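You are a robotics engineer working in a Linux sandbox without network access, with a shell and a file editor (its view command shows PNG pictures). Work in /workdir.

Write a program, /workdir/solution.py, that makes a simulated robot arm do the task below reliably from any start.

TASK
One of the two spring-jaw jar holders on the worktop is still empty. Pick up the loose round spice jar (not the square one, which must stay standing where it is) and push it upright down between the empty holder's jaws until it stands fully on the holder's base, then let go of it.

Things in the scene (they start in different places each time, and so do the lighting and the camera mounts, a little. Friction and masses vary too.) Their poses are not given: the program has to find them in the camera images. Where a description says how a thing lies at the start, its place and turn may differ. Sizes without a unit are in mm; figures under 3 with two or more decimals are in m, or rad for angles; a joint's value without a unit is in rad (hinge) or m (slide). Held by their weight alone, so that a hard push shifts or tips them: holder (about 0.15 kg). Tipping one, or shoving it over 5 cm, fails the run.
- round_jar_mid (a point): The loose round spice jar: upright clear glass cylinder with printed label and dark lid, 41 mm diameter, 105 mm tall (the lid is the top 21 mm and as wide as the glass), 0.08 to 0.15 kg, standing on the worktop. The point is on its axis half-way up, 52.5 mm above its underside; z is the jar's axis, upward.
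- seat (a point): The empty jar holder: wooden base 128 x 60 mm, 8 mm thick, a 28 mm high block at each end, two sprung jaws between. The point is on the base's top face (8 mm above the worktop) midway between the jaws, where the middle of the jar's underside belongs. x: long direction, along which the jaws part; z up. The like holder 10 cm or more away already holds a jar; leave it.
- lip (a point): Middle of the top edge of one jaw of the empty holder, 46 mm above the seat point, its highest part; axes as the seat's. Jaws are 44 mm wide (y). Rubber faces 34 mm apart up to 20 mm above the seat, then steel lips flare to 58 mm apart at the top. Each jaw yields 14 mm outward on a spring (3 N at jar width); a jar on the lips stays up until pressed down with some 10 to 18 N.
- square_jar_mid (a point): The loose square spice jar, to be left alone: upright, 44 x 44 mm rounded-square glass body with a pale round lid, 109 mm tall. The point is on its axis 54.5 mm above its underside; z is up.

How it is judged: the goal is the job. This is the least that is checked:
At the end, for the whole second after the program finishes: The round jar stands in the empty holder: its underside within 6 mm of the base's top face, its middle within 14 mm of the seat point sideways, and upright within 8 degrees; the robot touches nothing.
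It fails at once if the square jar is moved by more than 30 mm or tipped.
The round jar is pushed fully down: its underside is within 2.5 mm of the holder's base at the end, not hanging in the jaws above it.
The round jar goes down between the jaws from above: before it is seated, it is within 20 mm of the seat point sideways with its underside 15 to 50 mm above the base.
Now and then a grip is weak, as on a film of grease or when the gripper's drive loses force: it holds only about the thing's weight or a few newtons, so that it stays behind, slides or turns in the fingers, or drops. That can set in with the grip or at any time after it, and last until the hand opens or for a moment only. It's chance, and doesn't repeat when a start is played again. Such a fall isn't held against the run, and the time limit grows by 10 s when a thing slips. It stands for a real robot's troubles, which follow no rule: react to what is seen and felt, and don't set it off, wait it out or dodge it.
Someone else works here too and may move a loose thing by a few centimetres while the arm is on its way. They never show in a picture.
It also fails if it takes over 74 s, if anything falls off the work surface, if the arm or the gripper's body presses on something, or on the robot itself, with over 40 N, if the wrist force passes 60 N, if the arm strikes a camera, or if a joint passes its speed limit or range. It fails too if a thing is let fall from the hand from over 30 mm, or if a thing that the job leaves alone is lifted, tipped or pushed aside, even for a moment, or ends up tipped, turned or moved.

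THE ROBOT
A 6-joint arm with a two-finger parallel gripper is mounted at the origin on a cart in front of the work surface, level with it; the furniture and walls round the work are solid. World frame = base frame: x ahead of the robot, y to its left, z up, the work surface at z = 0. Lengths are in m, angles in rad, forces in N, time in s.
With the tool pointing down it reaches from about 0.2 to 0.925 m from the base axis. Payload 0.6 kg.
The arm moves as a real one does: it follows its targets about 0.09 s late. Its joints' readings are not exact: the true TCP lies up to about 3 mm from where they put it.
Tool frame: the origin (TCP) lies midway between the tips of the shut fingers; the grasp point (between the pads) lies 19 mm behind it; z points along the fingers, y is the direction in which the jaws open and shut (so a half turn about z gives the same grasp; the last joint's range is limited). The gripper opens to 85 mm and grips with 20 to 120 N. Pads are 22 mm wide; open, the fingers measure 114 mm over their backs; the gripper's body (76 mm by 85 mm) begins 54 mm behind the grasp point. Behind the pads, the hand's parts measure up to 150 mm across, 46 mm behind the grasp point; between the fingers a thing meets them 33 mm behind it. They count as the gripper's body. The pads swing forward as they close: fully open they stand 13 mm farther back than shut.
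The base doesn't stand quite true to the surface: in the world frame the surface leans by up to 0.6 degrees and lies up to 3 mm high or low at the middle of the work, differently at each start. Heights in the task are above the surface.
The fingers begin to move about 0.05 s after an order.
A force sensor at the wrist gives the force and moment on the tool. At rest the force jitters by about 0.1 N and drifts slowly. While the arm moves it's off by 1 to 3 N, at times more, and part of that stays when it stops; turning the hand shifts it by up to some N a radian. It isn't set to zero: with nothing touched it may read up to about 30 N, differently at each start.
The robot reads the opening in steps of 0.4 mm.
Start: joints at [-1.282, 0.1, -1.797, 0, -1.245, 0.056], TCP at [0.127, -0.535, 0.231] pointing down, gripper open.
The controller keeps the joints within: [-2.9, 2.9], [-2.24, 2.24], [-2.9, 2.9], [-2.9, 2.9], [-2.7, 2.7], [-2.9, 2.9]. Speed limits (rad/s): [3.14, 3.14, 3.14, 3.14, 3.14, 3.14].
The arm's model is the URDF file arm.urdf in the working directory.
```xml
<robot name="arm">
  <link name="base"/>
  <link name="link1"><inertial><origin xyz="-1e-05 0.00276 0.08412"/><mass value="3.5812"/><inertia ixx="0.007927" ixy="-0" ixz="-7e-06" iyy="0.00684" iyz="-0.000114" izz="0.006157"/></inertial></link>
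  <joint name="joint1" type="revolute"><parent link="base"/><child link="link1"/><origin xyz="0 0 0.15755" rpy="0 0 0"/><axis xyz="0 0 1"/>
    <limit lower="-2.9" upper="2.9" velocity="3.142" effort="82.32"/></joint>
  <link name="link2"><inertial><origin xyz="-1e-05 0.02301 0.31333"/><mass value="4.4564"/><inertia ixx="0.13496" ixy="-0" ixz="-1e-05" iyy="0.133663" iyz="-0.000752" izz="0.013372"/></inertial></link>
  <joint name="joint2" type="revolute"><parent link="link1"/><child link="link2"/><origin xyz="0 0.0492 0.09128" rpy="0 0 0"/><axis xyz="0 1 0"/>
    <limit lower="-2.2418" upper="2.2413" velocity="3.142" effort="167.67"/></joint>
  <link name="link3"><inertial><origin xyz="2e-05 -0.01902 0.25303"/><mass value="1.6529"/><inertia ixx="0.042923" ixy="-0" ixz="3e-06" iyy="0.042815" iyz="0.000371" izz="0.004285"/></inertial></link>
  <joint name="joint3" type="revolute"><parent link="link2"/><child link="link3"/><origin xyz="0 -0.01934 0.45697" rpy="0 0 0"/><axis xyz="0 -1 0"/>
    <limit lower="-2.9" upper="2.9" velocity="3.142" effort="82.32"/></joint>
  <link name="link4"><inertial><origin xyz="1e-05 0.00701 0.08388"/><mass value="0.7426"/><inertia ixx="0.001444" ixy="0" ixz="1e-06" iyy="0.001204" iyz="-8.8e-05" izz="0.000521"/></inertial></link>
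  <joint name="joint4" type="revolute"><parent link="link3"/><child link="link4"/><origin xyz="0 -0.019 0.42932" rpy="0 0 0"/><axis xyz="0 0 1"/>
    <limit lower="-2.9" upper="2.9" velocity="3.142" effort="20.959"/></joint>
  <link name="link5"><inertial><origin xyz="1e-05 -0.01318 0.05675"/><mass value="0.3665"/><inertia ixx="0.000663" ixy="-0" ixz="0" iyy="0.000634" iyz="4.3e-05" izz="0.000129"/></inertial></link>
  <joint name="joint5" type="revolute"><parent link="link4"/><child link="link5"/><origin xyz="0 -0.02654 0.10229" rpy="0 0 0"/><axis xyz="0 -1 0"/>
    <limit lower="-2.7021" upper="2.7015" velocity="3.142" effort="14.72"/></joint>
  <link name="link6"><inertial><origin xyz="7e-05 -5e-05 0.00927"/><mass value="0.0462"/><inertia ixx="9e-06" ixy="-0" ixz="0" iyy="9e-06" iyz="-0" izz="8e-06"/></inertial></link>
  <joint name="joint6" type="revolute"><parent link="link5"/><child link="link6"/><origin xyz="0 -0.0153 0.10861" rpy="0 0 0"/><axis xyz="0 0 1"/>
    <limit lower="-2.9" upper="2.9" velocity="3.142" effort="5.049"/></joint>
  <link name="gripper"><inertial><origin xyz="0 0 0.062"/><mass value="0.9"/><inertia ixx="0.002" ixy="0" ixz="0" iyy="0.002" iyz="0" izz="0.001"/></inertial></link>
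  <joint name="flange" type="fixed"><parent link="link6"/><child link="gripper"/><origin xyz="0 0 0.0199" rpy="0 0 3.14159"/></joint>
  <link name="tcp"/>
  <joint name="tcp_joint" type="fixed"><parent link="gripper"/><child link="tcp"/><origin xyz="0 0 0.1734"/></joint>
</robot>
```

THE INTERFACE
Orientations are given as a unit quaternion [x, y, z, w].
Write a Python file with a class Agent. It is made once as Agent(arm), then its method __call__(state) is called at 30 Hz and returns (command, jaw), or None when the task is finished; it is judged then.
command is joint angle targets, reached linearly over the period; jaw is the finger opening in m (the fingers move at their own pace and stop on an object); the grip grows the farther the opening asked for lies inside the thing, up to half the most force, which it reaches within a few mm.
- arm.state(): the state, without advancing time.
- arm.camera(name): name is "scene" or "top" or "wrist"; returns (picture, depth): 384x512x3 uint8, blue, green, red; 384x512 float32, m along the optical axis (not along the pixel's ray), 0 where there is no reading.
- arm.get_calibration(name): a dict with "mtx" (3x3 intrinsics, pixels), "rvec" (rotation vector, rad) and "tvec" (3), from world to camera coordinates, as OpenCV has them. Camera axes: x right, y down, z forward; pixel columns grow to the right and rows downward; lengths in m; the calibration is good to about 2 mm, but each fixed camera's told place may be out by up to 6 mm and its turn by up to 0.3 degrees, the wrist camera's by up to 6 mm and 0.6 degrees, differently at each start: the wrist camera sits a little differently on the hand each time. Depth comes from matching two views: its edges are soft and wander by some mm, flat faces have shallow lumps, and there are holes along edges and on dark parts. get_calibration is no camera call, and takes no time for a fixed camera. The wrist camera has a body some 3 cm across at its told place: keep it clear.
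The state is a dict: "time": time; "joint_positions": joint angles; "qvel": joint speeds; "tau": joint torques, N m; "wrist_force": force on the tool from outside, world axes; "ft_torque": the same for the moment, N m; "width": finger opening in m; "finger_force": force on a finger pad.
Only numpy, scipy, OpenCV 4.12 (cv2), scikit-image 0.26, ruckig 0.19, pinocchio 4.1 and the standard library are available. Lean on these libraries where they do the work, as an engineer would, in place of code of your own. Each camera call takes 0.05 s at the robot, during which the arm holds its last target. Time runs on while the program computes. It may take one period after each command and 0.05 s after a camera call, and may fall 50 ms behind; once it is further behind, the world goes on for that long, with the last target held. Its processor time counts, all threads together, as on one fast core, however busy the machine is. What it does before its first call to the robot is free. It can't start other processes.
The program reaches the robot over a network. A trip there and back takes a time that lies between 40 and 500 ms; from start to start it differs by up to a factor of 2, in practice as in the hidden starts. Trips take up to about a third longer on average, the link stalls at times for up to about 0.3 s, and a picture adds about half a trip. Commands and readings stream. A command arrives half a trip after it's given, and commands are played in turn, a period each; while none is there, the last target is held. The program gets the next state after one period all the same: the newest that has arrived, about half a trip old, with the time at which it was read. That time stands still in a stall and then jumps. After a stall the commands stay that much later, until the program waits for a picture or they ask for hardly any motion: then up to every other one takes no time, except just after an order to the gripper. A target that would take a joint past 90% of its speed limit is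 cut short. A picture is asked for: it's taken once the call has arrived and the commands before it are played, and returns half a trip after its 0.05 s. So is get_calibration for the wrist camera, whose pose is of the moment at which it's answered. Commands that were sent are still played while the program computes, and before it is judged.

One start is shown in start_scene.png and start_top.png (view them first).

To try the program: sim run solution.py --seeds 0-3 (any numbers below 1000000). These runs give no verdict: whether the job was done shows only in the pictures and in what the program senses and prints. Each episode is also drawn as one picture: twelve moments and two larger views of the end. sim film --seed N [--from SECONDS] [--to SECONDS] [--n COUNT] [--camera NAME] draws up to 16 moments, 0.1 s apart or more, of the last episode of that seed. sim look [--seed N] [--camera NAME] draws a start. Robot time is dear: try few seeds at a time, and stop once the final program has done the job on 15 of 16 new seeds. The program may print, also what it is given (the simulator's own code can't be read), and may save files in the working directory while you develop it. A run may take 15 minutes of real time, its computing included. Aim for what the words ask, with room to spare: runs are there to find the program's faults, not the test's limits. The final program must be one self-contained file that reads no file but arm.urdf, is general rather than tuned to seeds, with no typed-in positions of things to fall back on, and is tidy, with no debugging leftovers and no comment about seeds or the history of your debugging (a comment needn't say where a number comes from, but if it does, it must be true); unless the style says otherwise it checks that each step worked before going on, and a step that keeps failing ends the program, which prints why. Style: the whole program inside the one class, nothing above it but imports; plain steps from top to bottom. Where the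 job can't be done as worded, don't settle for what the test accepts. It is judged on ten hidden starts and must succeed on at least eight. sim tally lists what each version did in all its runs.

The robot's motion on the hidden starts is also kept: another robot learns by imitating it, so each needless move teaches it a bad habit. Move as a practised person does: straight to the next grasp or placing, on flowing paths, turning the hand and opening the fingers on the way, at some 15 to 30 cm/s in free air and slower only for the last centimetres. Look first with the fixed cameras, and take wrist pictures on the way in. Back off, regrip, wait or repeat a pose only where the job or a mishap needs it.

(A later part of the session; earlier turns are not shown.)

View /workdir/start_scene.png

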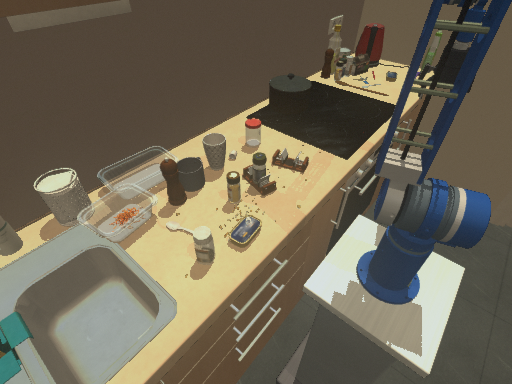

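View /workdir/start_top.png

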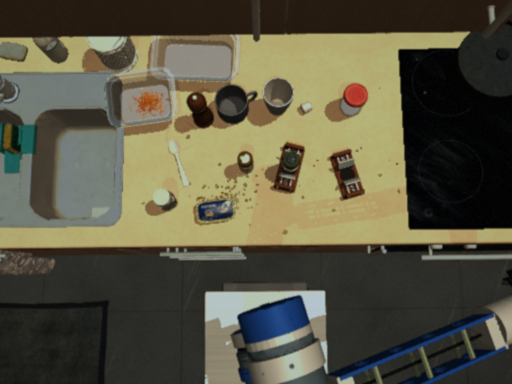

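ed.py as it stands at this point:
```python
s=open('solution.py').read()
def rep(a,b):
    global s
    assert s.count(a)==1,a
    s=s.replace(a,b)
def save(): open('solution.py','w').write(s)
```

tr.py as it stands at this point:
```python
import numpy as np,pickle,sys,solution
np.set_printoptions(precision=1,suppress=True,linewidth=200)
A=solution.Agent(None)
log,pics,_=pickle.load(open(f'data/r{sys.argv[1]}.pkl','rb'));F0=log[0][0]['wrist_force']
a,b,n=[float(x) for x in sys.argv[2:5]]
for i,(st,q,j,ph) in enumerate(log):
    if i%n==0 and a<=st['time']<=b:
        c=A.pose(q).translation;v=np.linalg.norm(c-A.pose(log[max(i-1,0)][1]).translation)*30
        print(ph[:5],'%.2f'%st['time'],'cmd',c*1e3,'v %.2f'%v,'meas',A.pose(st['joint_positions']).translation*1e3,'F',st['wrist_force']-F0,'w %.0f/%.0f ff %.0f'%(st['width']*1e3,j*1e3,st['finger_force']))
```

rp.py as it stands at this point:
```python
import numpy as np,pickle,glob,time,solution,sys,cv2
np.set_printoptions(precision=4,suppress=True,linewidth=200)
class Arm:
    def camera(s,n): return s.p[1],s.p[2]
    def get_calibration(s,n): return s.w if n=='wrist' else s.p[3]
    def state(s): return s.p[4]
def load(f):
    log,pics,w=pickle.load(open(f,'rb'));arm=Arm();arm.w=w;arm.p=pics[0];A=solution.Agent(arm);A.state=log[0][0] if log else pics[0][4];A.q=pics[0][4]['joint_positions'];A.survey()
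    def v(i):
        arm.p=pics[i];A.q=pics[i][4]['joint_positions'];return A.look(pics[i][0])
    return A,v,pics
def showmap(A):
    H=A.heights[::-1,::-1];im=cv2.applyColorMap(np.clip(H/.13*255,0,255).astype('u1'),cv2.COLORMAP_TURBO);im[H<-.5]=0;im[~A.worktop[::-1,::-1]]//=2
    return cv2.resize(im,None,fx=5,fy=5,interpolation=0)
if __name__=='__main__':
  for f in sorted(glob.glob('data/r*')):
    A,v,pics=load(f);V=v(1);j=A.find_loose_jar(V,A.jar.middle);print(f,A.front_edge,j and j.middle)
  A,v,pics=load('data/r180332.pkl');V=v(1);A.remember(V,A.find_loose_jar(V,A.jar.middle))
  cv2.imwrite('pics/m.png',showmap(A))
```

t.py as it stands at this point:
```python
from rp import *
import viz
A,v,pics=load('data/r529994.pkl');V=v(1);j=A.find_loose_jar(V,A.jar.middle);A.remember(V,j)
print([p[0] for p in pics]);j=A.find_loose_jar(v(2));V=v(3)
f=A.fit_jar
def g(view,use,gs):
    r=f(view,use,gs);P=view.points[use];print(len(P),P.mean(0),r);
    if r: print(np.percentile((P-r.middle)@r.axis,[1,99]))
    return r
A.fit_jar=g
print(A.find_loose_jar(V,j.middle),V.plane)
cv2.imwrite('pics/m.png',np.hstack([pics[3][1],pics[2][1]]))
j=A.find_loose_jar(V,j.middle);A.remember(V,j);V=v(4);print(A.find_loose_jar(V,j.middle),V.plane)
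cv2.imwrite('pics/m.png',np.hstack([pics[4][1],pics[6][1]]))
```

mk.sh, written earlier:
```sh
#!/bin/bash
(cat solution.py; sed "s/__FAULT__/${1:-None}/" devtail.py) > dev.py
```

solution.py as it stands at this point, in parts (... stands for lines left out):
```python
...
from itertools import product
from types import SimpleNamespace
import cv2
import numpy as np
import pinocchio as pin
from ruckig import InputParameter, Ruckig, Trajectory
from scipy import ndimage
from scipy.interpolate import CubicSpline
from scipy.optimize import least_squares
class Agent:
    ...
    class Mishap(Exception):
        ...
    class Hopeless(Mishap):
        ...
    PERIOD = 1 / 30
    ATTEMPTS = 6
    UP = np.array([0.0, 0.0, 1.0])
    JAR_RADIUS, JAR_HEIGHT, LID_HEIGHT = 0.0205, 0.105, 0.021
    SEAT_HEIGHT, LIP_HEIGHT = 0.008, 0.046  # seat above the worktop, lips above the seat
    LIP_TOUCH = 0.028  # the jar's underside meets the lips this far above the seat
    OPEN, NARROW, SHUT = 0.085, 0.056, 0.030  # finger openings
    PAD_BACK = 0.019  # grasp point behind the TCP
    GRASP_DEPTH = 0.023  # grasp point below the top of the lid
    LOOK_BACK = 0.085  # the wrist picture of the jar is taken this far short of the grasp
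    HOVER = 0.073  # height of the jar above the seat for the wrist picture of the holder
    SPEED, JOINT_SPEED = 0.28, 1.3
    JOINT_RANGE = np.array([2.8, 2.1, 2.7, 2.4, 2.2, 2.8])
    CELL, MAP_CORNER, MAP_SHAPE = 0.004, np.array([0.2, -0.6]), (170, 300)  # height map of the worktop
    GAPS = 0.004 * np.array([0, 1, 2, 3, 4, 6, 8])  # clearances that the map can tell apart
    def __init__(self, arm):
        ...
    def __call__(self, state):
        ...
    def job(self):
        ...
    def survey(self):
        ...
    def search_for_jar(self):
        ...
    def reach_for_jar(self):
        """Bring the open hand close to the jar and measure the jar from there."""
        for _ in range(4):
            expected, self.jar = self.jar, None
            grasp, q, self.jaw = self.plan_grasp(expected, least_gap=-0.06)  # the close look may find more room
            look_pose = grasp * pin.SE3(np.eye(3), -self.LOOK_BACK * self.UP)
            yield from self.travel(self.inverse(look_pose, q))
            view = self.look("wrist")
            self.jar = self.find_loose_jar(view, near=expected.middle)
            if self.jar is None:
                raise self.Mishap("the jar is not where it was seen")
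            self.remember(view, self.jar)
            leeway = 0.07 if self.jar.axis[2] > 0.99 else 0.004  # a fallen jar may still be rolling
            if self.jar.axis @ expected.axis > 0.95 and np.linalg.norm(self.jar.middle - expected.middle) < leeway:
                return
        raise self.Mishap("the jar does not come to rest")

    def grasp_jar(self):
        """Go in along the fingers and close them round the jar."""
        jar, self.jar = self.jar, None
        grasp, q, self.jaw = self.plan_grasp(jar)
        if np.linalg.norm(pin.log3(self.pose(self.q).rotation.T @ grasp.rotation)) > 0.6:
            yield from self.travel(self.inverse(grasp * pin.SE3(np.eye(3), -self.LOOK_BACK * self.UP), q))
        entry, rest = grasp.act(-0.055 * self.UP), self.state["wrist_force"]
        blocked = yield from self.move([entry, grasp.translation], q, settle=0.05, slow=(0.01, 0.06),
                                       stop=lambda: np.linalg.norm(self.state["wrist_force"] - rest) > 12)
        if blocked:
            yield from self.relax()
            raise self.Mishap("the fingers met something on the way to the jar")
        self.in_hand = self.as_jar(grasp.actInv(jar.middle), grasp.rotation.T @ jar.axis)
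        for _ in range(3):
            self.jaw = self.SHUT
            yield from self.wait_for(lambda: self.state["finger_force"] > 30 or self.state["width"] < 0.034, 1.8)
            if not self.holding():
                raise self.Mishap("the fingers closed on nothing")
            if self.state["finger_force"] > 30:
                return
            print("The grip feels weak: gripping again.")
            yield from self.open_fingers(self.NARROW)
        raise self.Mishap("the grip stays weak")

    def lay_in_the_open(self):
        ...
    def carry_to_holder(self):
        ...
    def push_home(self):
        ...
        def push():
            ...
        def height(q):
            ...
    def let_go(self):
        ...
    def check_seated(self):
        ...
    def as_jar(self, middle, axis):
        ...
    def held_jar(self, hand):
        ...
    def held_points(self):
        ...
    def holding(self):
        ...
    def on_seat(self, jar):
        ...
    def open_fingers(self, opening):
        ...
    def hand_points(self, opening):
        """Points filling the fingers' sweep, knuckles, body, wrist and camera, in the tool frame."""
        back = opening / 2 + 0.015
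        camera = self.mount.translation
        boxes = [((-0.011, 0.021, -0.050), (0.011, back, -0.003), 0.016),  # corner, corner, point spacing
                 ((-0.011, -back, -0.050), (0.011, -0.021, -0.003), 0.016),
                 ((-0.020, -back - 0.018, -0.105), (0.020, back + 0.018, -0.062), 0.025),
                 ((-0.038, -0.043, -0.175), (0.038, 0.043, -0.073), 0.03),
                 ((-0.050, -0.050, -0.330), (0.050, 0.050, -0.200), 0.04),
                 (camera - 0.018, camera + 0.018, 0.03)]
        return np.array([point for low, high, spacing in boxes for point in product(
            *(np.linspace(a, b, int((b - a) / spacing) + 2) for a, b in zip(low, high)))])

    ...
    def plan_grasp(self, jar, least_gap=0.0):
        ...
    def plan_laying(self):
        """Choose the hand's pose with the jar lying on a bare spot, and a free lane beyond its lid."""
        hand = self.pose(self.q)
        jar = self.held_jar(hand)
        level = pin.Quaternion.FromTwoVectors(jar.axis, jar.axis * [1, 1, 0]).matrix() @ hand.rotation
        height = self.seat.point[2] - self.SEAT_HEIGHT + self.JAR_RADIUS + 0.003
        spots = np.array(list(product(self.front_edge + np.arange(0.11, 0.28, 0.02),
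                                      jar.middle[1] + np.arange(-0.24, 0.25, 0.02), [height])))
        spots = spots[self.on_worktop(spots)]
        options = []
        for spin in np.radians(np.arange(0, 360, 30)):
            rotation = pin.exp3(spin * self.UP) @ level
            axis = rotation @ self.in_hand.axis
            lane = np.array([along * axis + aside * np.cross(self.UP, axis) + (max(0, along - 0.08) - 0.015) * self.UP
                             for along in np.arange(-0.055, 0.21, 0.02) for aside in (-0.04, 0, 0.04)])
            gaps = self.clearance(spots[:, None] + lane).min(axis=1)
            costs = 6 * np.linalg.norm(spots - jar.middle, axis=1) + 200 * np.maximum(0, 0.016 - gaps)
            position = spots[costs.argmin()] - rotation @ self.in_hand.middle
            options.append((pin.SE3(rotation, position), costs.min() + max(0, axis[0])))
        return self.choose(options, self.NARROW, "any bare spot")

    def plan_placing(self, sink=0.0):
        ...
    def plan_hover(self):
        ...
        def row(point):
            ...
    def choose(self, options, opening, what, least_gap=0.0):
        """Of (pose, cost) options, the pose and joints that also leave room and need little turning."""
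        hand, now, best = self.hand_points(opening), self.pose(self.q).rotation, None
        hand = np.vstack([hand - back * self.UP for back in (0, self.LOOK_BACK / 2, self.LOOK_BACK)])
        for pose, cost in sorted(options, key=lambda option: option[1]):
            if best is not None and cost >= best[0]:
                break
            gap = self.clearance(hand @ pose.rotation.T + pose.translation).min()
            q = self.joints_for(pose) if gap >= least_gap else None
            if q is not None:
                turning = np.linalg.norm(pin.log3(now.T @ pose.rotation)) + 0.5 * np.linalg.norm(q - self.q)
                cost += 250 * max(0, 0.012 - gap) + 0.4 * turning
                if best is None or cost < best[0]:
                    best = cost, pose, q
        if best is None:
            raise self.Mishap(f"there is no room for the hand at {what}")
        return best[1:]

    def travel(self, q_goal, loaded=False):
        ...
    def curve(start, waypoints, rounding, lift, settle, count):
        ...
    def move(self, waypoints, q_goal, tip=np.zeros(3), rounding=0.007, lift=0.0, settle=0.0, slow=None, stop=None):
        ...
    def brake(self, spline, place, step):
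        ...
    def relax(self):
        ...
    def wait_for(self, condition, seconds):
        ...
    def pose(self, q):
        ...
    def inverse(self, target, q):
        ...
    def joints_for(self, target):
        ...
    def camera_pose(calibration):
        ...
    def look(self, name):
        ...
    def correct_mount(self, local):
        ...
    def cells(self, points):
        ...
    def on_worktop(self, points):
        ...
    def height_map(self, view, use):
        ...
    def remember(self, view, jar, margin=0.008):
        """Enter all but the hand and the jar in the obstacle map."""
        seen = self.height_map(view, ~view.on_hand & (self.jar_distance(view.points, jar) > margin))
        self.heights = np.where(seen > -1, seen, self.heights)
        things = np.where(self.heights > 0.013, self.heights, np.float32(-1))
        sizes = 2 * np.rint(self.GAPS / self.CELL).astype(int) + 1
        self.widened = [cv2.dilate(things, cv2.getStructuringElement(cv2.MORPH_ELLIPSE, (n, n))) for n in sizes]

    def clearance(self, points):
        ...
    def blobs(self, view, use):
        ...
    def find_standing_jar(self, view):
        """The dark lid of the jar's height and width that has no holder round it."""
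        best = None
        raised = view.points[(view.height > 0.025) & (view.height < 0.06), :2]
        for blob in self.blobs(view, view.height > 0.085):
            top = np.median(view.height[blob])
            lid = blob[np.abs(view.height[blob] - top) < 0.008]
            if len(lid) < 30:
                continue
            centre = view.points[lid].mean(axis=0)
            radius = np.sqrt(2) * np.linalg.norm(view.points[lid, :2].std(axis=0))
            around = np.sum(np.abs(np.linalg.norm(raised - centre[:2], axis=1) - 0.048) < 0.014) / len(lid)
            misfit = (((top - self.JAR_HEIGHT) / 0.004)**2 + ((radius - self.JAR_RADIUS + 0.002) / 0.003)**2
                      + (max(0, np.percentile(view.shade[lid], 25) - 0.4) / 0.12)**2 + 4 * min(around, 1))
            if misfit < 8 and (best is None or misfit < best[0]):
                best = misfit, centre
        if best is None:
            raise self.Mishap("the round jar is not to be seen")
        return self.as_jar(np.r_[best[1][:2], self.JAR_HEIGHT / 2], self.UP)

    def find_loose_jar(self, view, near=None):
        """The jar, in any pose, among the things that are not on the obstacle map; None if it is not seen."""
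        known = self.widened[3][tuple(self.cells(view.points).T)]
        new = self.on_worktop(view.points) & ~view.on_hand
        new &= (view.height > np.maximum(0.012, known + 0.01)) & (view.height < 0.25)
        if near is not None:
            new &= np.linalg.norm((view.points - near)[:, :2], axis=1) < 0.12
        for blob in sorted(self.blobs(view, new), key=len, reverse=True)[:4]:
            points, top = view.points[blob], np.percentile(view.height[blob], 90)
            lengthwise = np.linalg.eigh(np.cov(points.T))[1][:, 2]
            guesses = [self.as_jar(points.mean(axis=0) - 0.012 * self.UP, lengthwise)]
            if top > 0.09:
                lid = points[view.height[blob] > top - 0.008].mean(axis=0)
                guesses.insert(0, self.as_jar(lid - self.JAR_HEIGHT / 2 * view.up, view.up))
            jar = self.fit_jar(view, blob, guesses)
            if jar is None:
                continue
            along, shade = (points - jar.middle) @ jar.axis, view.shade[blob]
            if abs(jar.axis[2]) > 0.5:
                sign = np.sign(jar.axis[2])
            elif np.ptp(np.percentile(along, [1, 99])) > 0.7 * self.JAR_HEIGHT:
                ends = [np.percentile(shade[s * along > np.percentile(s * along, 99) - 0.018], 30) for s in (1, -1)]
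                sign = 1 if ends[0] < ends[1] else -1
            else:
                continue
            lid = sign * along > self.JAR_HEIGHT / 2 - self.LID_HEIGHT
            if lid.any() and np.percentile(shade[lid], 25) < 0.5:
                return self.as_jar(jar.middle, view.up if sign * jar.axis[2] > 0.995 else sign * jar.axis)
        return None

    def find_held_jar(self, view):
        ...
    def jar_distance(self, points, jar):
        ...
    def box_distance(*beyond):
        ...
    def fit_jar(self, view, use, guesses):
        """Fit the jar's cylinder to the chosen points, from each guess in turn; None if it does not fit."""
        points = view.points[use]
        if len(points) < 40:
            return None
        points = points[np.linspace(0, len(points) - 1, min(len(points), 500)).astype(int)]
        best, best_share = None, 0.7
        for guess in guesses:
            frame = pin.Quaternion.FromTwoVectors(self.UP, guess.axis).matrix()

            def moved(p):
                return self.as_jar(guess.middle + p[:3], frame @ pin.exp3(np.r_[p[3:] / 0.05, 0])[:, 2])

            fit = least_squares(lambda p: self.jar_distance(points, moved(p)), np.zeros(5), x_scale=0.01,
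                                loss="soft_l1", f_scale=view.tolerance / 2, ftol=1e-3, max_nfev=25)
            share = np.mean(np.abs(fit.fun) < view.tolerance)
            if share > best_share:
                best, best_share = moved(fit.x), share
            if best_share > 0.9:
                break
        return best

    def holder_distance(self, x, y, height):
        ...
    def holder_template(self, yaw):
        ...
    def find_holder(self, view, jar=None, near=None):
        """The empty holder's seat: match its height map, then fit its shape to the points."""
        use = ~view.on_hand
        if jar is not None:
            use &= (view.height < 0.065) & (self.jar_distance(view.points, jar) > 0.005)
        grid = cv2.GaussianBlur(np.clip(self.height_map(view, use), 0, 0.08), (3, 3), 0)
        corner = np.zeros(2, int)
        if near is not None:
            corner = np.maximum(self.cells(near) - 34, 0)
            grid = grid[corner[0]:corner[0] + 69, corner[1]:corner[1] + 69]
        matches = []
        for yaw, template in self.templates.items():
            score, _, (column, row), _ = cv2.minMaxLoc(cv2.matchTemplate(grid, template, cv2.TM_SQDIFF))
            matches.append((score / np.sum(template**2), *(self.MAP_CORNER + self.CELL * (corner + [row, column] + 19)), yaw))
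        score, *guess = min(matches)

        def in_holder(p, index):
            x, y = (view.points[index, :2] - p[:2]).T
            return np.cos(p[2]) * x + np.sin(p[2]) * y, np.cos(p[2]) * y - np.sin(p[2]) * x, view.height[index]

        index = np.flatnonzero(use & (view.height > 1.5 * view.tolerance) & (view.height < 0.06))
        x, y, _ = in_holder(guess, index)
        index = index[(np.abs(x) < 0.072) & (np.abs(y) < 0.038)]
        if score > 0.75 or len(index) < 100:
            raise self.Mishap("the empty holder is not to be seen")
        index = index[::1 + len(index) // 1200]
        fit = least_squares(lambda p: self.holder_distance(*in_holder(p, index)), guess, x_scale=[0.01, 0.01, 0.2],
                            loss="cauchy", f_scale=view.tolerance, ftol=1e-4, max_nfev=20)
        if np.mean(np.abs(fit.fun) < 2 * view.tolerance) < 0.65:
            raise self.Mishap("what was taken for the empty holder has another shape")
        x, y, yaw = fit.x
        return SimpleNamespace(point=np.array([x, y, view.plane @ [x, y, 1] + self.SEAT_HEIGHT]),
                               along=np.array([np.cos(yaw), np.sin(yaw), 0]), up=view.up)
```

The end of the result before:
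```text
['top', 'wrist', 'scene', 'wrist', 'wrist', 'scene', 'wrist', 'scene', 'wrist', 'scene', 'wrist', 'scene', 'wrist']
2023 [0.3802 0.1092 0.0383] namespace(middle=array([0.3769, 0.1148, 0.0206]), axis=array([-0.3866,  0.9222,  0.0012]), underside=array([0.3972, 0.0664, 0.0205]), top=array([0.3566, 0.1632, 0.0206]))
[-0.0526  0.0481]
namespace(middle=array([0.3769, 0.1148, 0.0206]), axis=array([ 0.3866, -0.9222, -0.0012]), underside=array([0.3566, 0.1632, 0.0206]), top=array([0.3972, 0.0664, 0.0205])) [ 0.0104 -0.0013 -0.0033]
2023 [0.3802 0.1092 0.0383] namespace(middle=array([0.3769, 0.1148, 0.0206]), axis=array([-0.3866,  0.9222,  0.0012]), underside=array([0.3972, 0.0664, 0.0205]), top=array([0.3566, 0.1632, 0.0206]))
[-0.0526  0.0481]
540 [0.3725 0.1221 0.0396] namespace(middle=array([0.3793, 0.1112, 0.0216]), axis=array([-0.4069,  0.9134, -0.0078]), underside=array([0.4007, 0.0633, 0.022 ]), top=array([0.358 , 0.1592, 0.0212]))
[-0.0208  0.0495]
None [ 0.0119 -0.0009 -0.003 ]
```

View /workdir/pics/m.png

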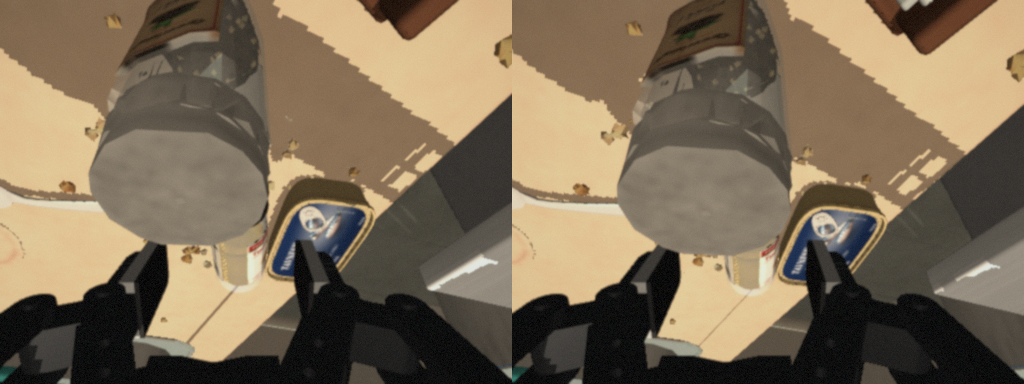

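```bash
cd /workdir; python3 - <<'E'
from ed import *
rep("else 0.004  #","else 0.012  #")
rep('''                 ((-0.038, -0.043, -0.175), (0.038, 0.043, -0.073), 0.03),
                 ((-0.050, -0.050, -0.330), (0.050, 0.050, -0.200), 0.04),
                 (camera - 0.018, camera + 0.018, 0.03)]
''','''                 ((-0.043, -0.048, -0.175), (0.043, 0.048, -0.070), 0.03),
                 ((-0.055, -0.055, -0.330), (0.055, 0.055, -0.200), 0.04),
                 (camera - 0.025, camera + 0.025, 0.03)]
''')
rep('''        hand = np.vstack([hand - back * self.UP for back in (0, self.LOOK_BACK / 2, self.LOOK_BACK)])
''','''        sight = np.linspace(self.mount.translation - self.LOOK_BACK * self.UP, -self.PAD_BACK * self.UP, 16)[:-2]
        hand = np.vstack([hand - back * self.UP for back in (0, self.LOOK_BACK / 2, self.LOOK_BACK)] + [sight])
''')
rep('''the pose and joints that also leave room and need little turning."""''','''the pose and its joints that need little turning and leave room
        for the hand, its way in and the wrist camera's line of sight."""''')
save()
E
./mk.sh "('carry_to_holder',42,8,0.05)" && sim run dev.py --seeds 12 | grep -v drawn;  ./mk.sh "('carry_to_holder',3,14,0.046)" && sim run dev.py --seeds 16| grep -v drawn; ./mk.sh "('push_home',4,8,0.05)" && sim run dev.py --seeds 17-18| grep -v drawn; ./mk.sh "('push_home',22,8,0.05)" && sim run dev.py --seeds 19| grep -v drawn; ./mk.sh "('carry_to_holder',22,8,0.05)" && sim run dev.py --seeds 20-21| grep -v drawn; ls -t pics | head -7
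```

```text
seed 12: ran (36.63 s, 0.17 s of it while the program computed)
  peaks (forces smoothed over 0.04 s; joint_speed as a share of its limit): {'wrist_N': 21.94, 'joint_speed': 0.39}
  printed:
    tag 529994
    reach_ 0.9-5.7 jar [419.4 197.1  53.8] ax [ -1.2   0.5 100. ] moved [ 2.1 -1.   1.3] mount [-2.   1.5  4.1]
    grasp_ 5.7-7.8 
    10.3 s: the jar slipped out of the fingers.
    search 10.3-11.7 jar [386.2 140.4  18.7] ax [ 44.1 -89.7  -0.6] moved None mount [-2.   1.5  4.1]
    reach_ 11.7-14.0 jar [381.2 142.2  20.6] ax [ 42.8 -90.4  -0.1] moved [-5.   1.8  1.9] mount [-2.   1.5  4.1]
    grasp_ 14.0-15.9 
    lay_in 15.9-20.1 
    reach_ 20.1-22.3 jar [528.5 222.9  22.4] ax [ -7.3 -99.7  -0.6] moved [ 0.8  0.6 -1.2] mount [-2.   1.5  4.1]
    grasp_ 22.3-24.3 
    carry_ 24.3-30.4 seat [418.4 -86.4  10.6] moved [-1.9 -1.1  2.5] hand [-57.6  -0.2  43.9] [ 70.3   0.7 -71.1]
    push_h 30.4-33.0 h [0.2 0.4 0.3] F [-2.9 -2.2 14. ] ff 63
    let_go 33.0-34.5 
    Done: the jar is in the holder, 0.4 mm above the base, 0.8 mm off centre, leaning 0.5 degrees.
1 run
seed 16: ran (22.09 s, 0.12 s of it while the program computed)
  peaks (forces smoothed over 0.04 s; joint_speed as a share of its limit): {'wrist_N': 16.15, 'joint_speed': 0.26}; upsets: ['round_jar was moved 20 mm at 4.3 s']
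  printed:
    tag 949599
    reach_ 0.6-5.5 jar [477.  282.9  55.2] ax [  0.3  -0.1 100. ] moved [25.3  1.4  2.7] mount [3.  2.3 3.8]
    grasp_ 5.5-7.5 
    8.8 s: the jar slipped out of the fingers.
    search 8.8-9.6 jar [480.5 286.   49.9] ax [ -0.2  -0.1 100. ] moved None mount [3.  2.3 3.8]
    reach_ 9.6-11.4 jar [477.1 283.1  55.4] ax [  0.2  -0.3 100. ] moved [-3.4 -2.8  5.5] mount [3.  2.3 3.8]
    grasp_ 11.4-13.3 
    carry_ 13.3-16.3 seat [515.  -73.2  11.9] moved [2.2 7.  2.5] hand [ 0.5 -0.5 63.5] [  -0.9    0.5 -100. ]
    push_h 16.3-18.8 h [0.7 0.  0.1] F [-2.1 -0.1 14.1] ff 63
    let_go 18.8-20.2 
    Done: the jar is in the holder, 0.2 mm above the base, 0.4 mm off centre, leaning 0.3 degrees.
1 run
seed 17: ran (29.76 s, 0.18 s of it while the program computed)
  peaks (forces smoothed over 0.04 s; joint_speed as a share of its limit): {'wrist_N': 27.54, 'joint_speed': 0.39}
  printed:
    tag 727719
    reach_ 0.6-4.7 jar [454.1  71.4  55.1] ax [  0.2  -1.  100. ] moved [ 7.4 -2.1  2.6] mount [-3.7  2.2  4.2]
    grasp_ 4.7-6.8 
    carry_ 6.8-8.6 seat [417.3 -65.7   9. ] moved [ 2.3 -2.3  4.3] hand [-0.4 -0.1 63.3] [  -0.2   -0.2 -100. ]
    9.6 s: the jar slipped out of the fingers over the holder.
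    search 9.6-10.9 jar [461.4  53.5  22.5] ax [35.5 93.5  1.7] moved None mount [-3.7  2.2  4.2]
    reach_ 10.9-13.1 jar [455.7  49.7  22.8] ax [35.2 93.6  0.4] moved [-5.8 -3.7  0.3] mount [-3.7  2.2  4.2]
    grasp_ 13.1-14.9 
    16.2 s: the jar slipped out of the fingers.
    search 16.2-17.4 jar [468.5  80.9  22. ] ax [35.3 93.6 -0.1] moved None mount [-3.7  2.2  4.2]
    reach_ 17.4-19.2 jar [463.8  77.3  22.9] ax [35.4 93.5  0.3] moved [-4.8 -3.5  0.9] mount [-3.7  2.2  4.2]
    grasp_ 19.2-21.0 
    carry_ 21.0-23.9 seat [417.9 -63.9   9.1] moved [0.6 1.8 0.1] hand [69.3  0.1 27.7] [-86.6  -0.4 -50. ]
    push_h 23.9-26.5 h [1.5 1.  2.5] F [-4.7 -2.2 23.2] ff 63
    let_go 26.5-27.9 
    Done: the jar is in the holder, -0.4 mm above the base, 3.3 mm off centre, leaning 0.3 degrees.
seed 18: ran (28.56 s, 0.15 s of it while the program computed)
  peaks (forces smoothed over 0.04 s; joint_speed as a share of its limit): {'wrist_N': 21.49, 'joint_speed': 0.38}; upsets: ['round_jar was moved 35 mm at 5.0 s']
  printed:
    tag 9967
    reach_ 0.9-6.1 jar [462.4 333.   56.4] ax [ -0.9  -0.5 100. ] moved [29.  14.   3.9] mount [3.2 0.3 5. ]
    grasp_ 6.1-8.2 
    carry_ 8.2-11.9 seat [ 394.6 -185.4    9.8] moved [-2.3 -3.   6.5] hand [ 0.2  0.3 63.5] [  -0.6   -0.1 -100. ]
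    13.0 s: the jar slipped out of the fingers over the holder.
    search 13.0-14.6 jar [356.9 -67.5  17. ] ax [-31.6  94.9   1.3] moved None mount [3.2 0.3 5. ]
    reach_ 14.6-17.2 jar [356.3 -65.7  21.7] ax [-34.1  94.   -0.9] moved [-0.6  1.8  4.7] mount [3.2 0.3 5. ]
    grasp_ 17.2-19.2 
    carry_ 19.2-22.3 seat [ 395.9 -186.7   10.7] moved [ 1.3 -1.4  0.8] hand [71.2  0.4 28.9] [-86.5  -0.6 -50.3]
    push_h 22.3-24.9 h [-0.4  0.7  1.9] F [ 0.5 -0.8 16.6] ff 62
    let_go 24.9-26.4 
    Done: the jar is in the holder, -0.5 mm above the base, 1.6 mm off centre, leaning 0.5 degrees.
2 run
seed 19: ran (18.15 s, 0.1 s of it while the program computed)
  peaks (forces smoothed over 0.04 s; joint_speed as a share of its limit): {'wrist_N': 20.56, 'joint_speed': 0.25}
  printed:
    tag 443629
    reach_ 0.7-5.6 jar [405.5 277.1  54.7] ax [ -0.6  -0.1 100. ] moved [-2.5 -4.1  2.2] mount [1.5 4.2 0.3]
    grasp_ 5.6-7.7 
    carry_ 7.7-11.3 seat [ 462.7 -239.3    7.7] moved [-3.4 -8.1  2. ] hand [-0.1  0.4 63.3] [  -0.9   -0.5 -100. ]
    push_h 11.3-14.7 h [ 0.3 -0.  -3.9] F [-2.5  2.  14.4] ff 62
    let_go 14.7-16.1 
    Done: the jar is in the holder, 0.9 mm above the base, 0.9 mm off centre, leaning 1.4 degrees.
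1 run
seed 20: ran (34.08 s, 0.15 s of it while the program computed)
  peaks (forces smoothed over 0.04 s; joint_speed as a share of its limit): {'wrist_N': 15.11, 'joint_speed': 0.39}; upsets: ['round_jar was moved 26 mm at 4.3 s']
  printed:
    tag 72914
    reach_ 0.6-5.5 jar [392.6 294.8  52.7] ax [ -1.1  -0.1 100. ] moved [-17.6  26.8   0.2] mount [-0.5  0.8  3.1]
    grasp_ 5.5-7.5 
    9.3 s: the jar slipped out of the fingers.
    search 9.3-10.4 jar [512.5 282.4  22.8] ax [93.2 36.3 -2. ] moved None mount [-0.5  0.8  3.1]
    reach_ 10.4-13.2 jar [509.6 286.5  21.1] ax [92.8 37.3 -1.2] moved [-2.9  4.1 -1.6] mount [-0.5  0.8  3.1]
    grasp_ 13.2-15.0 
    lay_in 15.0-18.9 
    reach_ 18.9-20.5 jar [505.9 288.8  22.5] ax [14.  99.  -1.8] moved [  0.5   2.2 -11.4] mount [-0.5  0.8  3.1]
    grasp_ 20.5-22.3 
    carry_ 22.3-28.1 seat [470.7 -90.7  10.9] moved [ 2.1  6.4 -7.5] hand [-69.9  -0.1  29. ] [ 86.7   0.1 -49.8]
    push_h 28.1-30.8 h [0.6 0.9 0.3] F [-3.5 -0.9 14.2] ff 63
    let_go 30.8-32.2 
    Done: the jar is in the holder, 0.1 mm above the base, 0.1 mm off centre, leaning 0.6 degrees.
seed 21: ran (35.69 s, 0.14 s of it while the program computed)
  peaks (forces smoothed over 0.04 s; joint_speed as a share of its limit): {'wrist_N': 17.59, 'joint_speed': 0.39}
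  printed:
    tag 405787
    reach_ 1.0-5.2 jar [434.4  85.4  55.4] ax [  1.3   0.7 100. ] moved [-4.2 -6.   2.9] mount [-2.1  1.1  1.7]
    grasp_ 5.2-7.4 
    9.7 s: the jar is not to be seen between the fingers.
    search 9.7-11.2 jar [551.   28.1  25.4] ax [100.    0.2  -2.3] moved None mount [-2.1  1.1  1.7]
    reach_ 11.2-13.6 jar [547.5  28.3  22.1] ax [100.    1.6  -1.2] moved [-3.5  0.2 -3.3] mount [-2.1  1.1  1.7]
    grasp_ 13.6-15.6 
    lay_in 15.6-20.3 
    reach_ 20.3-22.3 jar [533.6  33.1  22.2] ax [ -1.6 100.   -0.8] moved [ 1.1  4.8 -9.9] mount [-2.1  1.1  1.7]
    grasp_ 22.3-24.3 
    carry_ 24.3-29.1 seat [ 471.9 -112.8   11.9] moved [-3.7 -4.4 -4.7] hand [-57.5   0.   43.5] [ 70.8  -0.1 -70.6]
    push_h 29.1-31.9 h [-0.2  0.3 -0.3] F [-1.  -1.1 14.5] ff 62
    let_go 31.9-33.4 
    Done: the jar is in the holder, 0.2 mm above the base, 0.6 mm off centre, leaning 0.3 degrees.
2 run
film_36_21.png
film_36_20.png
film_34_19.png
film_33_18.png
film_33_17.png
film_31_16.png
film_30_12.png
```

```bash
cd /workdir; python3 tr.py 727719 14.2 16.3 2; sim film --seed 17 --from 14.4 --to 16.6 --n 12 --camera wrist
```

View /workdir/pics/film_36_20.png

```text
grasp 14.28 cmd [462.4  67.5  12.4] v 0.01 meas [465.6  76.   21.9] F [-0.3 -0.4  0.1] w 56/56 ff 0
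grasp 14.34 cmd [462.3  67.5  12.3] v 0.00 meas [464.7  73.5  19.1] F [ 0.3 -0.6 -0.5] w 56/56 ff 0
grasp 14.41 cmd [462.3  67.5  12.3] v 0.00 meas [464.   71.6  17. ] F [-0.3  0.3 -0. ] w 56/56 ff 0
grasp 14.47 cmd [462.3  67.5  12.3] v 0.00 meas [463.4  70.   15.1] F [ 0.8 -0.3 -0.1] w 56/30 ff 0
grasp 14.53 cmd [462.3  67.5  12.3] v 0.00 meas [463.   69.1  14.1] F [ 0.7 -0.8 -0.7] w 56/30 ff 0
grasp 14.60 cmd [462.3  67.5  12.3] v 0.00 meas [462.6  68.1  13. ] F [ 0.4 -0.3 -0.1] w 56/30 ff 0
grasp 14.67 cmd [462.3  67.5  12.3] v 0.00 meas [462.4  67.7  12.5] F [ 0.3 -0.5 -0. ] w 56/30 ff 0
grasp 14.73 cmd [462.3  67.5  12.3] v 0.00 meas [462.4  67.6  12.4] F [ 0.1 -0.1 -0.2] w 56/30 ff 0
grasp 14.79 cmd [462.3  67.5  12.3] v 0.00 meas [462.5  67.6  12.4] F [ 0.4 -0.1 -0.4] w 56/30 ff 0
grasp 14.79 cmd [462.3  67.5  12.3] v 0.00 meas [462.5  67.6  12.4] F [ 0.4 -0.1 -0.4] w 56/30 ff 0
carry 14.93 cmd [462.3  67.5  12.3] v 0.00 meas [462.5  67.5  12.6] F [-0.1 -0.1  2.5] w 39/30 ff 61
carry 15.01 cmd [462.3  67.5  13. ] v 0.01 meas [462.5  67.4  12.6] F [ 0.2 -0.1  1.2] w 39/30 ff 61
carry 15.05 cmd [462.3  67.5  15.4] v 0.04 meas [462.5  67.4  12.6] F [ 0.2 -0.   1.4] w 39/30 ff 61
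carry 15.13 cmd [462.3  67.5  20.6] v 0.09 meas [462.5  67.4  12.6] F [ 0.5 -0.4  1.3] w 39/30 ff 61
carry 15.20 cmd [462.3  67.5  29.4] v 0.14 meas [462.5  67.4  12.6] F [ 0.4 -0.4  1.4] w 39/30 ff 61
carry 15.27 cmd [462.3  67.5  41.7] v 0.20 meas [462.5  67.4  12.5] F [0.4 0.1 1.1] w 40/30 ff 38
carry 15.33 cmd [462.3  67.5  56.9] v 0.24 meas [462.5  67.4  12.5] F [ 0.4 -0.   1. ] w 40/30 ff 36
carry 15.41 cmd [462.3  67.5  73.3] v 0.24 meas [462.5  67.4  12.5] F [ 0.7 -0.2  0.9] w 40/30 ff 36
carry 15.47 cmd [462.3  67.5  86.4] v 0.19 meas [462.5  67.4  12.5] F [0.8 0.1 0.7] w 40/30 ff 36
carry 15.54 cmd [462.3  67.5  97.3] v 0.16 meas [462.   67.4  13.2] F [ 0.1  0.1 -2. ] w 40/30 ff 36
carry 15.59 cmd [462.3  67.5 107.1] v 0.14 meas [461.5  67.2  15.5] F [-0.   0.2 -2.3] w 40/30 ff 36
carry 15.67 cmd [462.3  67.4 116.2] v 0.14 meas [461.3  66.9  22.9] F [ 0.4  0.4 -2.8] w 40/30 ff 35
carry 15.72 cmd [462.3  67.2 124.9] v 0.13 meas [461.4  66.9  30.4] F [ 0.2 -0.6 -2.6] w 40/30 ff 33
carry 15.79 cmd [462.1  66.7 132.8] v 0.12 meas [461.3  66.8  45.2] F [ 0.8 -1.2 -1. ] w 40/30 ff 28
carry 15.87 cmd [461.6  65.4 139.8] v 0.10 meas [460.9  66.7  63.1] F [ 1.   1.9 -0.7] w 36/30 ff 0
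carry 15.93 cmd [460.8  63.  145.1] v 0.08 meas [460.5  67.4  78.2] F [ 0.4  1.4 -2.1] w 30/30 ff 0
carry 16.00 cmd [460.   60.4 148. ] v 0.05 meas [460.6  68.3  90.9] F [ 1.3  1.3 -0.4] w 30/30 ff 0
carry 16.07 cmd [459.4  58.5 149.4] v 0.03 meas [461.2  68.5 101.7] F [ 0.   0.1 -1.8] w 30/30 ff 0
carry 16.10 cmd [459.1  57.7 149.9] v 0.01 meas [461.4  68.4 106.5] F [ 0.4 -0.5 -2.2] w 30/30 ff 0
searc 16.21 cmd [459.1  57.7 149.9] v 0.00 meas [461.6  68.  121. ] F [ 1.3  0.1 -1.4] w 30/85 ff 0
searc 16.27 cmd [459.1  57.7 150.6] v 0.01 meas [461.7  67.5 129.1] F [-1.3 -0.8 -1.1] w 30/85 ff 0
picture: /workdir/pics/part_0_17.png
```

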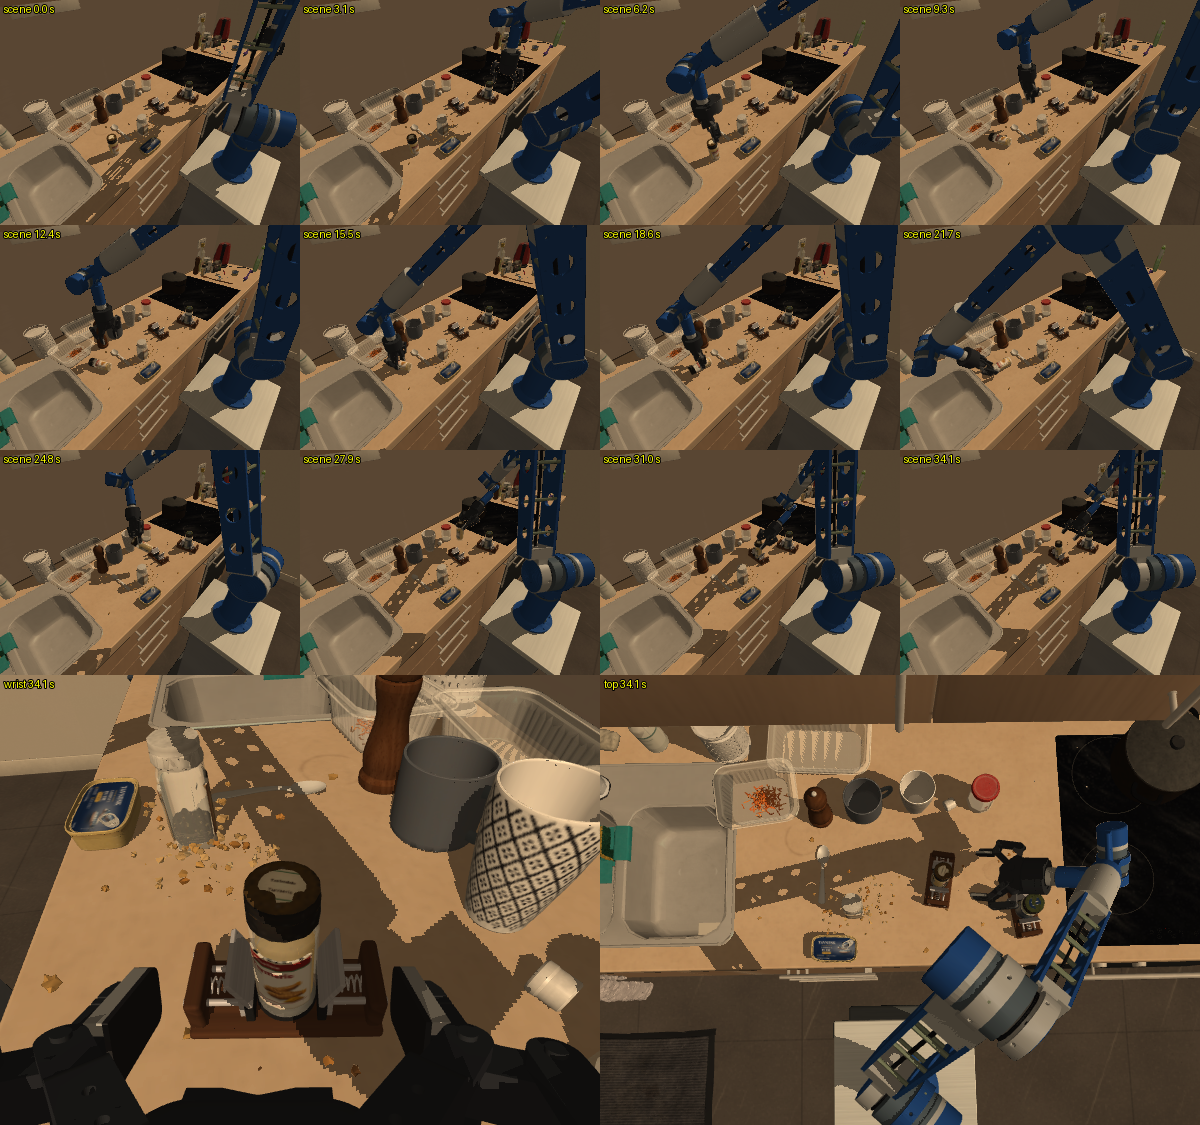

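```bash
cd /workdir; python3 - <<'E'
from ed import *
rep('''self.state["finger_force"] > 30 or''','''self.state["finger_force"] > 50 or''')
rep('''if self.state["finger_force"] > 30:''','''if self.state["finger_force"] > 50:''')
rep('''        height = self.seat.point[2] - self.SEAT_HEIGHT + self.JAR_RADIUS + 0.003
''','''        height = self.plane @ [*jar.middle[:2], 1] + self.JAR_RADIUS + 0.002
''')
rep('''        self.heights = np.where(seen > -1, seen, self.heights)
''','''        self.heights, self.plane = np.where(seen > -1, seen, self.heights), view.plane
''')
save()
s=open('solution.py').read()
s=s.replace("            if misfit < 8 and","            if misfit<30: print('  cand %.1f top %.1f r %.1f sh %.2f ar %.2f'%(misfit,top*1e3,radius*1e3,np.percentile(view.shade[lid],25),around),end=';')\n            if misfit < 8 and")
s=s.replace("            if lid.any() and","            print(' | lid %.2f'%np.percentile(shade[lid],25),end='')\n            if lid.any() and")
s=s.replace("            if share > best_share:","            print(' sh%.2f'%share,end='')\n            if share > best_share:")
s=s.replace("        x, y, yaw = fit.x\n","        x, y, yaw = fit.x\n        print(' H %.2f/%.2f in %.2f'%(score,min([m[0] for m in matches if np.hypot(m[1]-x,m[2]-y)>.05]+[9]),np.mean(np.abs(fit.fun) < 2 * view.tolerance)),end='')\n")
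open('sol_dbg.py','w').write(s)
E
cat > t.py <<'E'
import sys,sol_dbg;sys.modules['solution']=sol_dbg
from rp import *
ups={112458:3.8,74510:4.1,612274:4.9,387144:4.8,180332:4.3,949599:4.3,9967:5.0,72914:4.3}
for f in sorted(glob.glob('data/r*')):
    A,v,pics=load(f);j0=A.jar;V=v(1);j=A.find_loose_jar(V,A.jar.middle);A.remember(V,j)
    g,A.q,_=A.plan_grasp(j);A.in_hand=A.as_jar(g.actInv(j.middle),g.rotation.T@j.axis);A.jaw=A.SHUT
    if len(pics)==4:
        V=v(2);j=A.find_held_jar(V);A.seat=A.find_holder(V,j,A.seat.point);v(3);A.check_seated()
    else: print()
    t=int(f[6:-4])
    if t in ups:
        log=pickle.load(open(f,'rb'))[0];st=min((l[0] for l in log),key=lambda s:abs(s['time']-ups[t]));print('UPSET',st['time']-ups[t],A.pose(st['joint_positions']).translation-j0.middle,pics[1][4]['time']-ups[t])
E
python3 t.py | sed 's/Done.*//'
```

```text
  cand 0.5 top 102.4 r 18.9 sh 0.32 ar 0.01;  cand 8.4 top 113.2 r 21.0 sh 0.22 ar 0.88;  cand 20.7 top 97.2 r 30.5 sh 0.51 ar 0.01;  cand 1.1 top 104.4 r 16.6 sh 0.32 ar 0.17; H 0.14/0.51 in 1.00 sh1.00 | lid 0.09 sh1.00 H 0.10/0.74 in 0.97 sh1.00 H 0.22/0.67 in 0.98
  cand 0.5 top 102.4 r 18.3 sh 0.30 ar 0.01;  cand 26.8 top 106.0 r 19.8 sh 1.02 ar 0.00;  cand 6.8 top 111.4 r 20.7 sh 0.21 ar 0.91;  cand 19.6 top 97.7 r 30.5 sh 0.47 ar 0.00;  cand 1.5 top 108.6 r 16.9 sh 0.37 ar 0.11; H 0.17/0.50 in 0.98 sh1.00 | lid 0.29 sh1.00 H 0.12/0.75 in 0.97 sh1.00 H 0.23/0.70 in 0.98
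UPSET 0.01670000000000016 [-0.0447 -0.0973  0.1084] 0.8917000000000002
  cand 0.7 top 101.8 r 17.6 sh 0.39 ar 0.00;  cand 7.1 top 112.3 r 20.6 sh 0.31 ar 0.80;  cand 16.9 top 98.2 r 29.2 sh 0.54 ar 0.00;  cand 2.1 top 106.6 r 16.4 sh 0.49 ar 0.23; H 0.15/0.51 in 0.98 sh1.00 | lid 0.35
UPSET 0.0 [-0.0668 -0.1916  0.1154] 1.2332999999999998
  cand 7.3 top 112.0 r 21.3 sh 0.23 ar 0.84;  cand 0.3 top 103.2 r 17.9 sh 0.30 ar 0.02;  cand 17.9 top 97.9 r 29.7 sh 0.50 ar 0.01;  cand 2.5 top 103.4 r 14.7 sh 0.49 ar 0.06; H 0.16/0.50 in 0.99 sh1.00 | lid 0.24 sh1.00 H 0.12/0.72 in 0.98 sh1.00 H 0.23/0.66 in 0.99
  cand 0.7 top 102.5 r 16.8 sh 0.36 ar 0.00;  cand 6.3 top 110.5 r 21.1 sh 0.24 ar 0.91;  cand 19.7 top 97.2 r 30.1 sh 0.53 ar 0.00;  cand 4.2 top 112.8 r 17.1 sh 0.41 ar 0.05; H 0.16/0.49 in 0.99 sh0.99 | lid 0.31 sh1.00 H 0.11/0.73 in 0.97 sh1.00 H 0.25/0.67 in 0.98
UPSET -0.008300000000000196 [-0.033  -0.1082  0.107 ] 0.9249999999999998
  cand 7.4 top 112.5 r 19.5 sh 0.25 ar 0.94;  cand 0.3 top 102.9 r 18.2 sh 0.39 ar 0.01;  cand 19.1 top 98.2 r 30.1 sh 0.53 ar 0.00;  cand 3.9 top 100.6 r 14.1 sh 0.43 ar 0.12; H 0.16/0.52 in 0.99 sh1.00 | lid 0.34
  cand 0.2 top 103.7 r 19.1 sh 0.39 ar 0.02;  cand 5.5 top 110.3 r 20.1 sh 0.30 ar 0.85;  cand 19.5 top 96.5 r 29.8 sh 0.50 ar 0.00;  cand 4.5 top 106.9 r 16.2 sh 0.60 ar 0.20; H 0.17/0.52 in 0.99 sh1.00 | lid 0.19 sh1.00 H 0.16/0.73 in 0.97 sh1.00 H 0.22/0.70 in 0.98
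  cand 0.1 top 104.5 r 19.2 sh 0.38 ar 0.01;  cand 7.3 top 112.6 r 20.1 sh 0.27 ar 0.87;  cand 18.1 top 98.2 r 29.9 sh 0.50 ar 0.00;  cand 2.3 top 107.7 r 15.3 sh 0.48 ar 0.06; H 0.18/0.60 in 0.99 sh1.00 | lid 0.27 sh1.00 H 0.17/0.75 in 0.97 sh1.00 H 0.25/0.68 in 0.98
  cand 6.7 top 111.7 r 19.8 sh 0.25 ar 0.94;  cand 0.2 top 103.6 r 17.9 sh 0.32 ar 0.00;  cand 18.4 top 97.6 r 29.7 sh 0.52 ar 0.01;  cand 1.6 top 106.9 r 15.8 sh 0.39 ar 0.13; H 0.16/0.49 in 0.99 sh1.00 | lid 0.18
  cand 7.2 top 111.9 r 20.3 sh 0.21 ar 0.96;  cand 28.2 top 105.5 r 19.9 sh 1.03 ar 0.01;  cand 0.5 top 102.2 r 18.2 sh 0.32 ar 0.00;  cand 19.0 top 96.3 r 29.7 sh 0.47 ar 0.01;  cand 1.0 top 106.9 r 17.3 sh 0.47 ar 0.07; H 0.15/0.49 in 0.99 sh1.00 | lid 0.14 sh1.00 H 0.12/0.72 in 0.96 sh1.00 H 0.24/0.67 in 0.97
  cand 0.4 top 102.8 r 18.0 sh 0.29 ar 0.01;  cand 7.5 top 112.1 r 20.2 sh 0.23 ar 1.07;  cand 19.1 top 97.7 r 30.1 sh 0.50 ar 0.00;  cand 8.6 top 114.1 r 17.3 sh 0.61 ar 0.01; H 0.16/0.58 in 0.99 sh1.00 | lid 0.25
  cand 24.6 top 105.9 r 20.1 sh 0.99 ar 0.00;  cand 6.5 top 111.1 r 20.0 sh 0.25 ar 0.97;  cand 0.3 top 102.8 r 18.9 sh 0.31 ar 0.01;  cand 22.5 top 96.8 r 31.0 sh 0.51 ar 0.00;  cand 2.4 top 110.1 r 19.0 sh 0.47 ar 0.10; H 0.19/0.47 in 0.99 sh1.00 | lid 0.14 sh1.00 H 0.15/0.75 in 0.97 sh1.00 H 0.26/0.70 in 0.98
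UPSET -0.03330000000000055 [-0.0344 -0.0831  0.1055] 0.7582999999999993
  cand 28.9 top 105.9 r 19.8 sh 1.04 ar 0.00;  cand 6.2 top 111.2 r 20.5 sh 0.24 ar 0.82;  cand 0.4 top 102.7 r 18.8 sh 0.33 ar 0.02;  cand 21.3 top 97.5 r 30.9 sh 0.50 ar 0.00;  cand 1.3 top 106.6 r 15.6 sh 0.43 ar 0.03; H 0.17/0.49 in 1.00 sh1.00 | lid 0.22 sh1.00 H 0.14/0.73 in 0.97 sh1.00 H 0.22/0.69 in 0.98
  cand 0.5 top 102.4 r 17.7 sh 0.35 ar 0.01;  cand 8.1 top 113.3 r 19.0 sh 0.26 ar 0.96;  cand 30.0 top 106.2 r 19.2 sh 1.06 ar 0.00;  cand 22.0 top 97.3 r 31.0 sh 0.51 ar 0.01;  cand 2.9 top 110.4 r 16.8 sh 0.46 ar 0.15; H 0.17/0.51 in 0.99 sh1.00 | lid 0.20 sh1.00 H 0.14/0.75 in 0.97 sh1.00 H 0.22/0.69 in 0.97
  cand 6.7 top 111.8 r 19.9 sh 0.35 ar 0.90;  cand 29.3 top 105.9 r 18.7 sh 1.05 ar 0.00;  cand 0.3 top 103.0 r 17.8 sh 0.41 ar 0.01;  cand 20.9 top 96.8 r 30.1 sh 0.56 ar 0.00;  cand 1.1 top 107.0 r 16.4 sh 0.42 ar 0.07; H 0.17/0.47 in 0.99 sh1.00 | lid 0.17 sh1.00 H 0.11/0.73 in 0.97 sh0.99 H 0.24/0.67 in 0.97
  cand 8.4 top 113.6 r 20.0 sh 0.30 ar 0.91;  cand 0.4 top 103.2 r 17.2 sh 0.41 ar 0.00;  cand 19.3 top 98.6 r 30.2 sh 0.54 ar 0.00;  cand 1.1 top 107.8 r 16.3 sh 0.38 ar 0.03; H 0.14/0.51 in 0.99 sh0.98 | lid 0.17
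  cand 7.1 top 111.8 r 20.5 sh 0.34 ar 0.94;  cand 0.2 top 103.6 r 17.7 sh 0.31 ar 0.00;  cand 18.0 top 96.9 r 29.4 sh 0.50 ar 0.00;  cand 8.1 top 102.9 r 17.0 sh 0.72 ar 0.15; H 0.16/0.55 in 0.99 sh1.00 | lid 0.37
UPSET -0.01670000000000016 [-0.0661 -0.1873  0.1149] 1.1667000000000005
  cand 0.7 top 102.1 r 17.3 sh 0.32 ar 0.01;  cand 7.2 top 111.9 r 19.9 sh 0.23 ar 0.99;  cand 16.6 top 98.6 r 29.6 sh 0.48 ar 0.00;  cand 3.0 top 102.0 r 15.1 sh 0.44 ar 0.25; H 0.18/0.57 in 0.99 sh1.00 | lid 0.12 sh1.00 H 0.14/0.72 in 0.97 sh1.00 H 0.22/0.68 in 0.98
UPSET 0.01670000000000016 [-0.0744 -0.2164  0.1186] 1.3917000000000002
  cand 0.2 top 103.7 r 18.0 sh 0.42 ar 0.00;  cand 28.2 top 105.6 r 18.7 sh 1.04 ar 0.00;  cand 6.1 top 111.0 r 19.5 sh 0.35 ar 0.93;  cand 19.6 top 97.2 r 29.9 sh 0.54 ar 0.00;  cand 2.5 top 111.0 r 17.7 sh 0.43 ar 0.03; H 0.18/0.51 in 1.00 sh0.97 | lid 0.32
  cand 6.4 top 111.1 r 19.2 sh 0.21 ar 1.05;  cand 0.9 top 101.6 r 17.1 sh 0.34 ar 0.00;  cand 20.6 top 97.0 r 30.5 sh 0.48 ar 0.00;  cand 5.5 top 114.2 r 19.6 sh 0.42 ar 0.01; H 0.16/0.50 in 0.99 sh0.98 | lid 0.32 sh1.00 H 0.11/0.73 in 0.97 sh1.00 H 0.24/0.66 in 0.98
  cand 6.7 top 111.6 r 19.5 sh 0.25 ar 0.96;  cand 0.1 top 103.9 r 18.4 sh 0.31 ar 0.01;  cand 17.4 top 97.3 r 29.2 sh 0.52 ar 0.00;  cand 2.2 top 110.8 r 18.4 sh 0.43 ar 0.02; H 0.15/0.49 in 1.00 sh1.00 | lid 0.23
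UPSET -0.008300000000000196 [-0.0774 -0.1922  0.1152] 1.1917
  cand 1.5 top 100.2 r 18.7 sh 0.29 ar 0.01;  cand 6.5 top 111.3 r 18.6 sh 0.23 ar 1.25;  cand 19.0 top 98.4 r 30.4 sh 0.48 ar 0.00;  cand 4.2 top 112.4 r 17.9 sh 0.49 ar 0.06; H 0.14/0.50 in 1.00 sh1.00 | lid 0.11
UPSET -0.01670000000000016 [-0.053  -0.1485  0.1099] 1.0667
```

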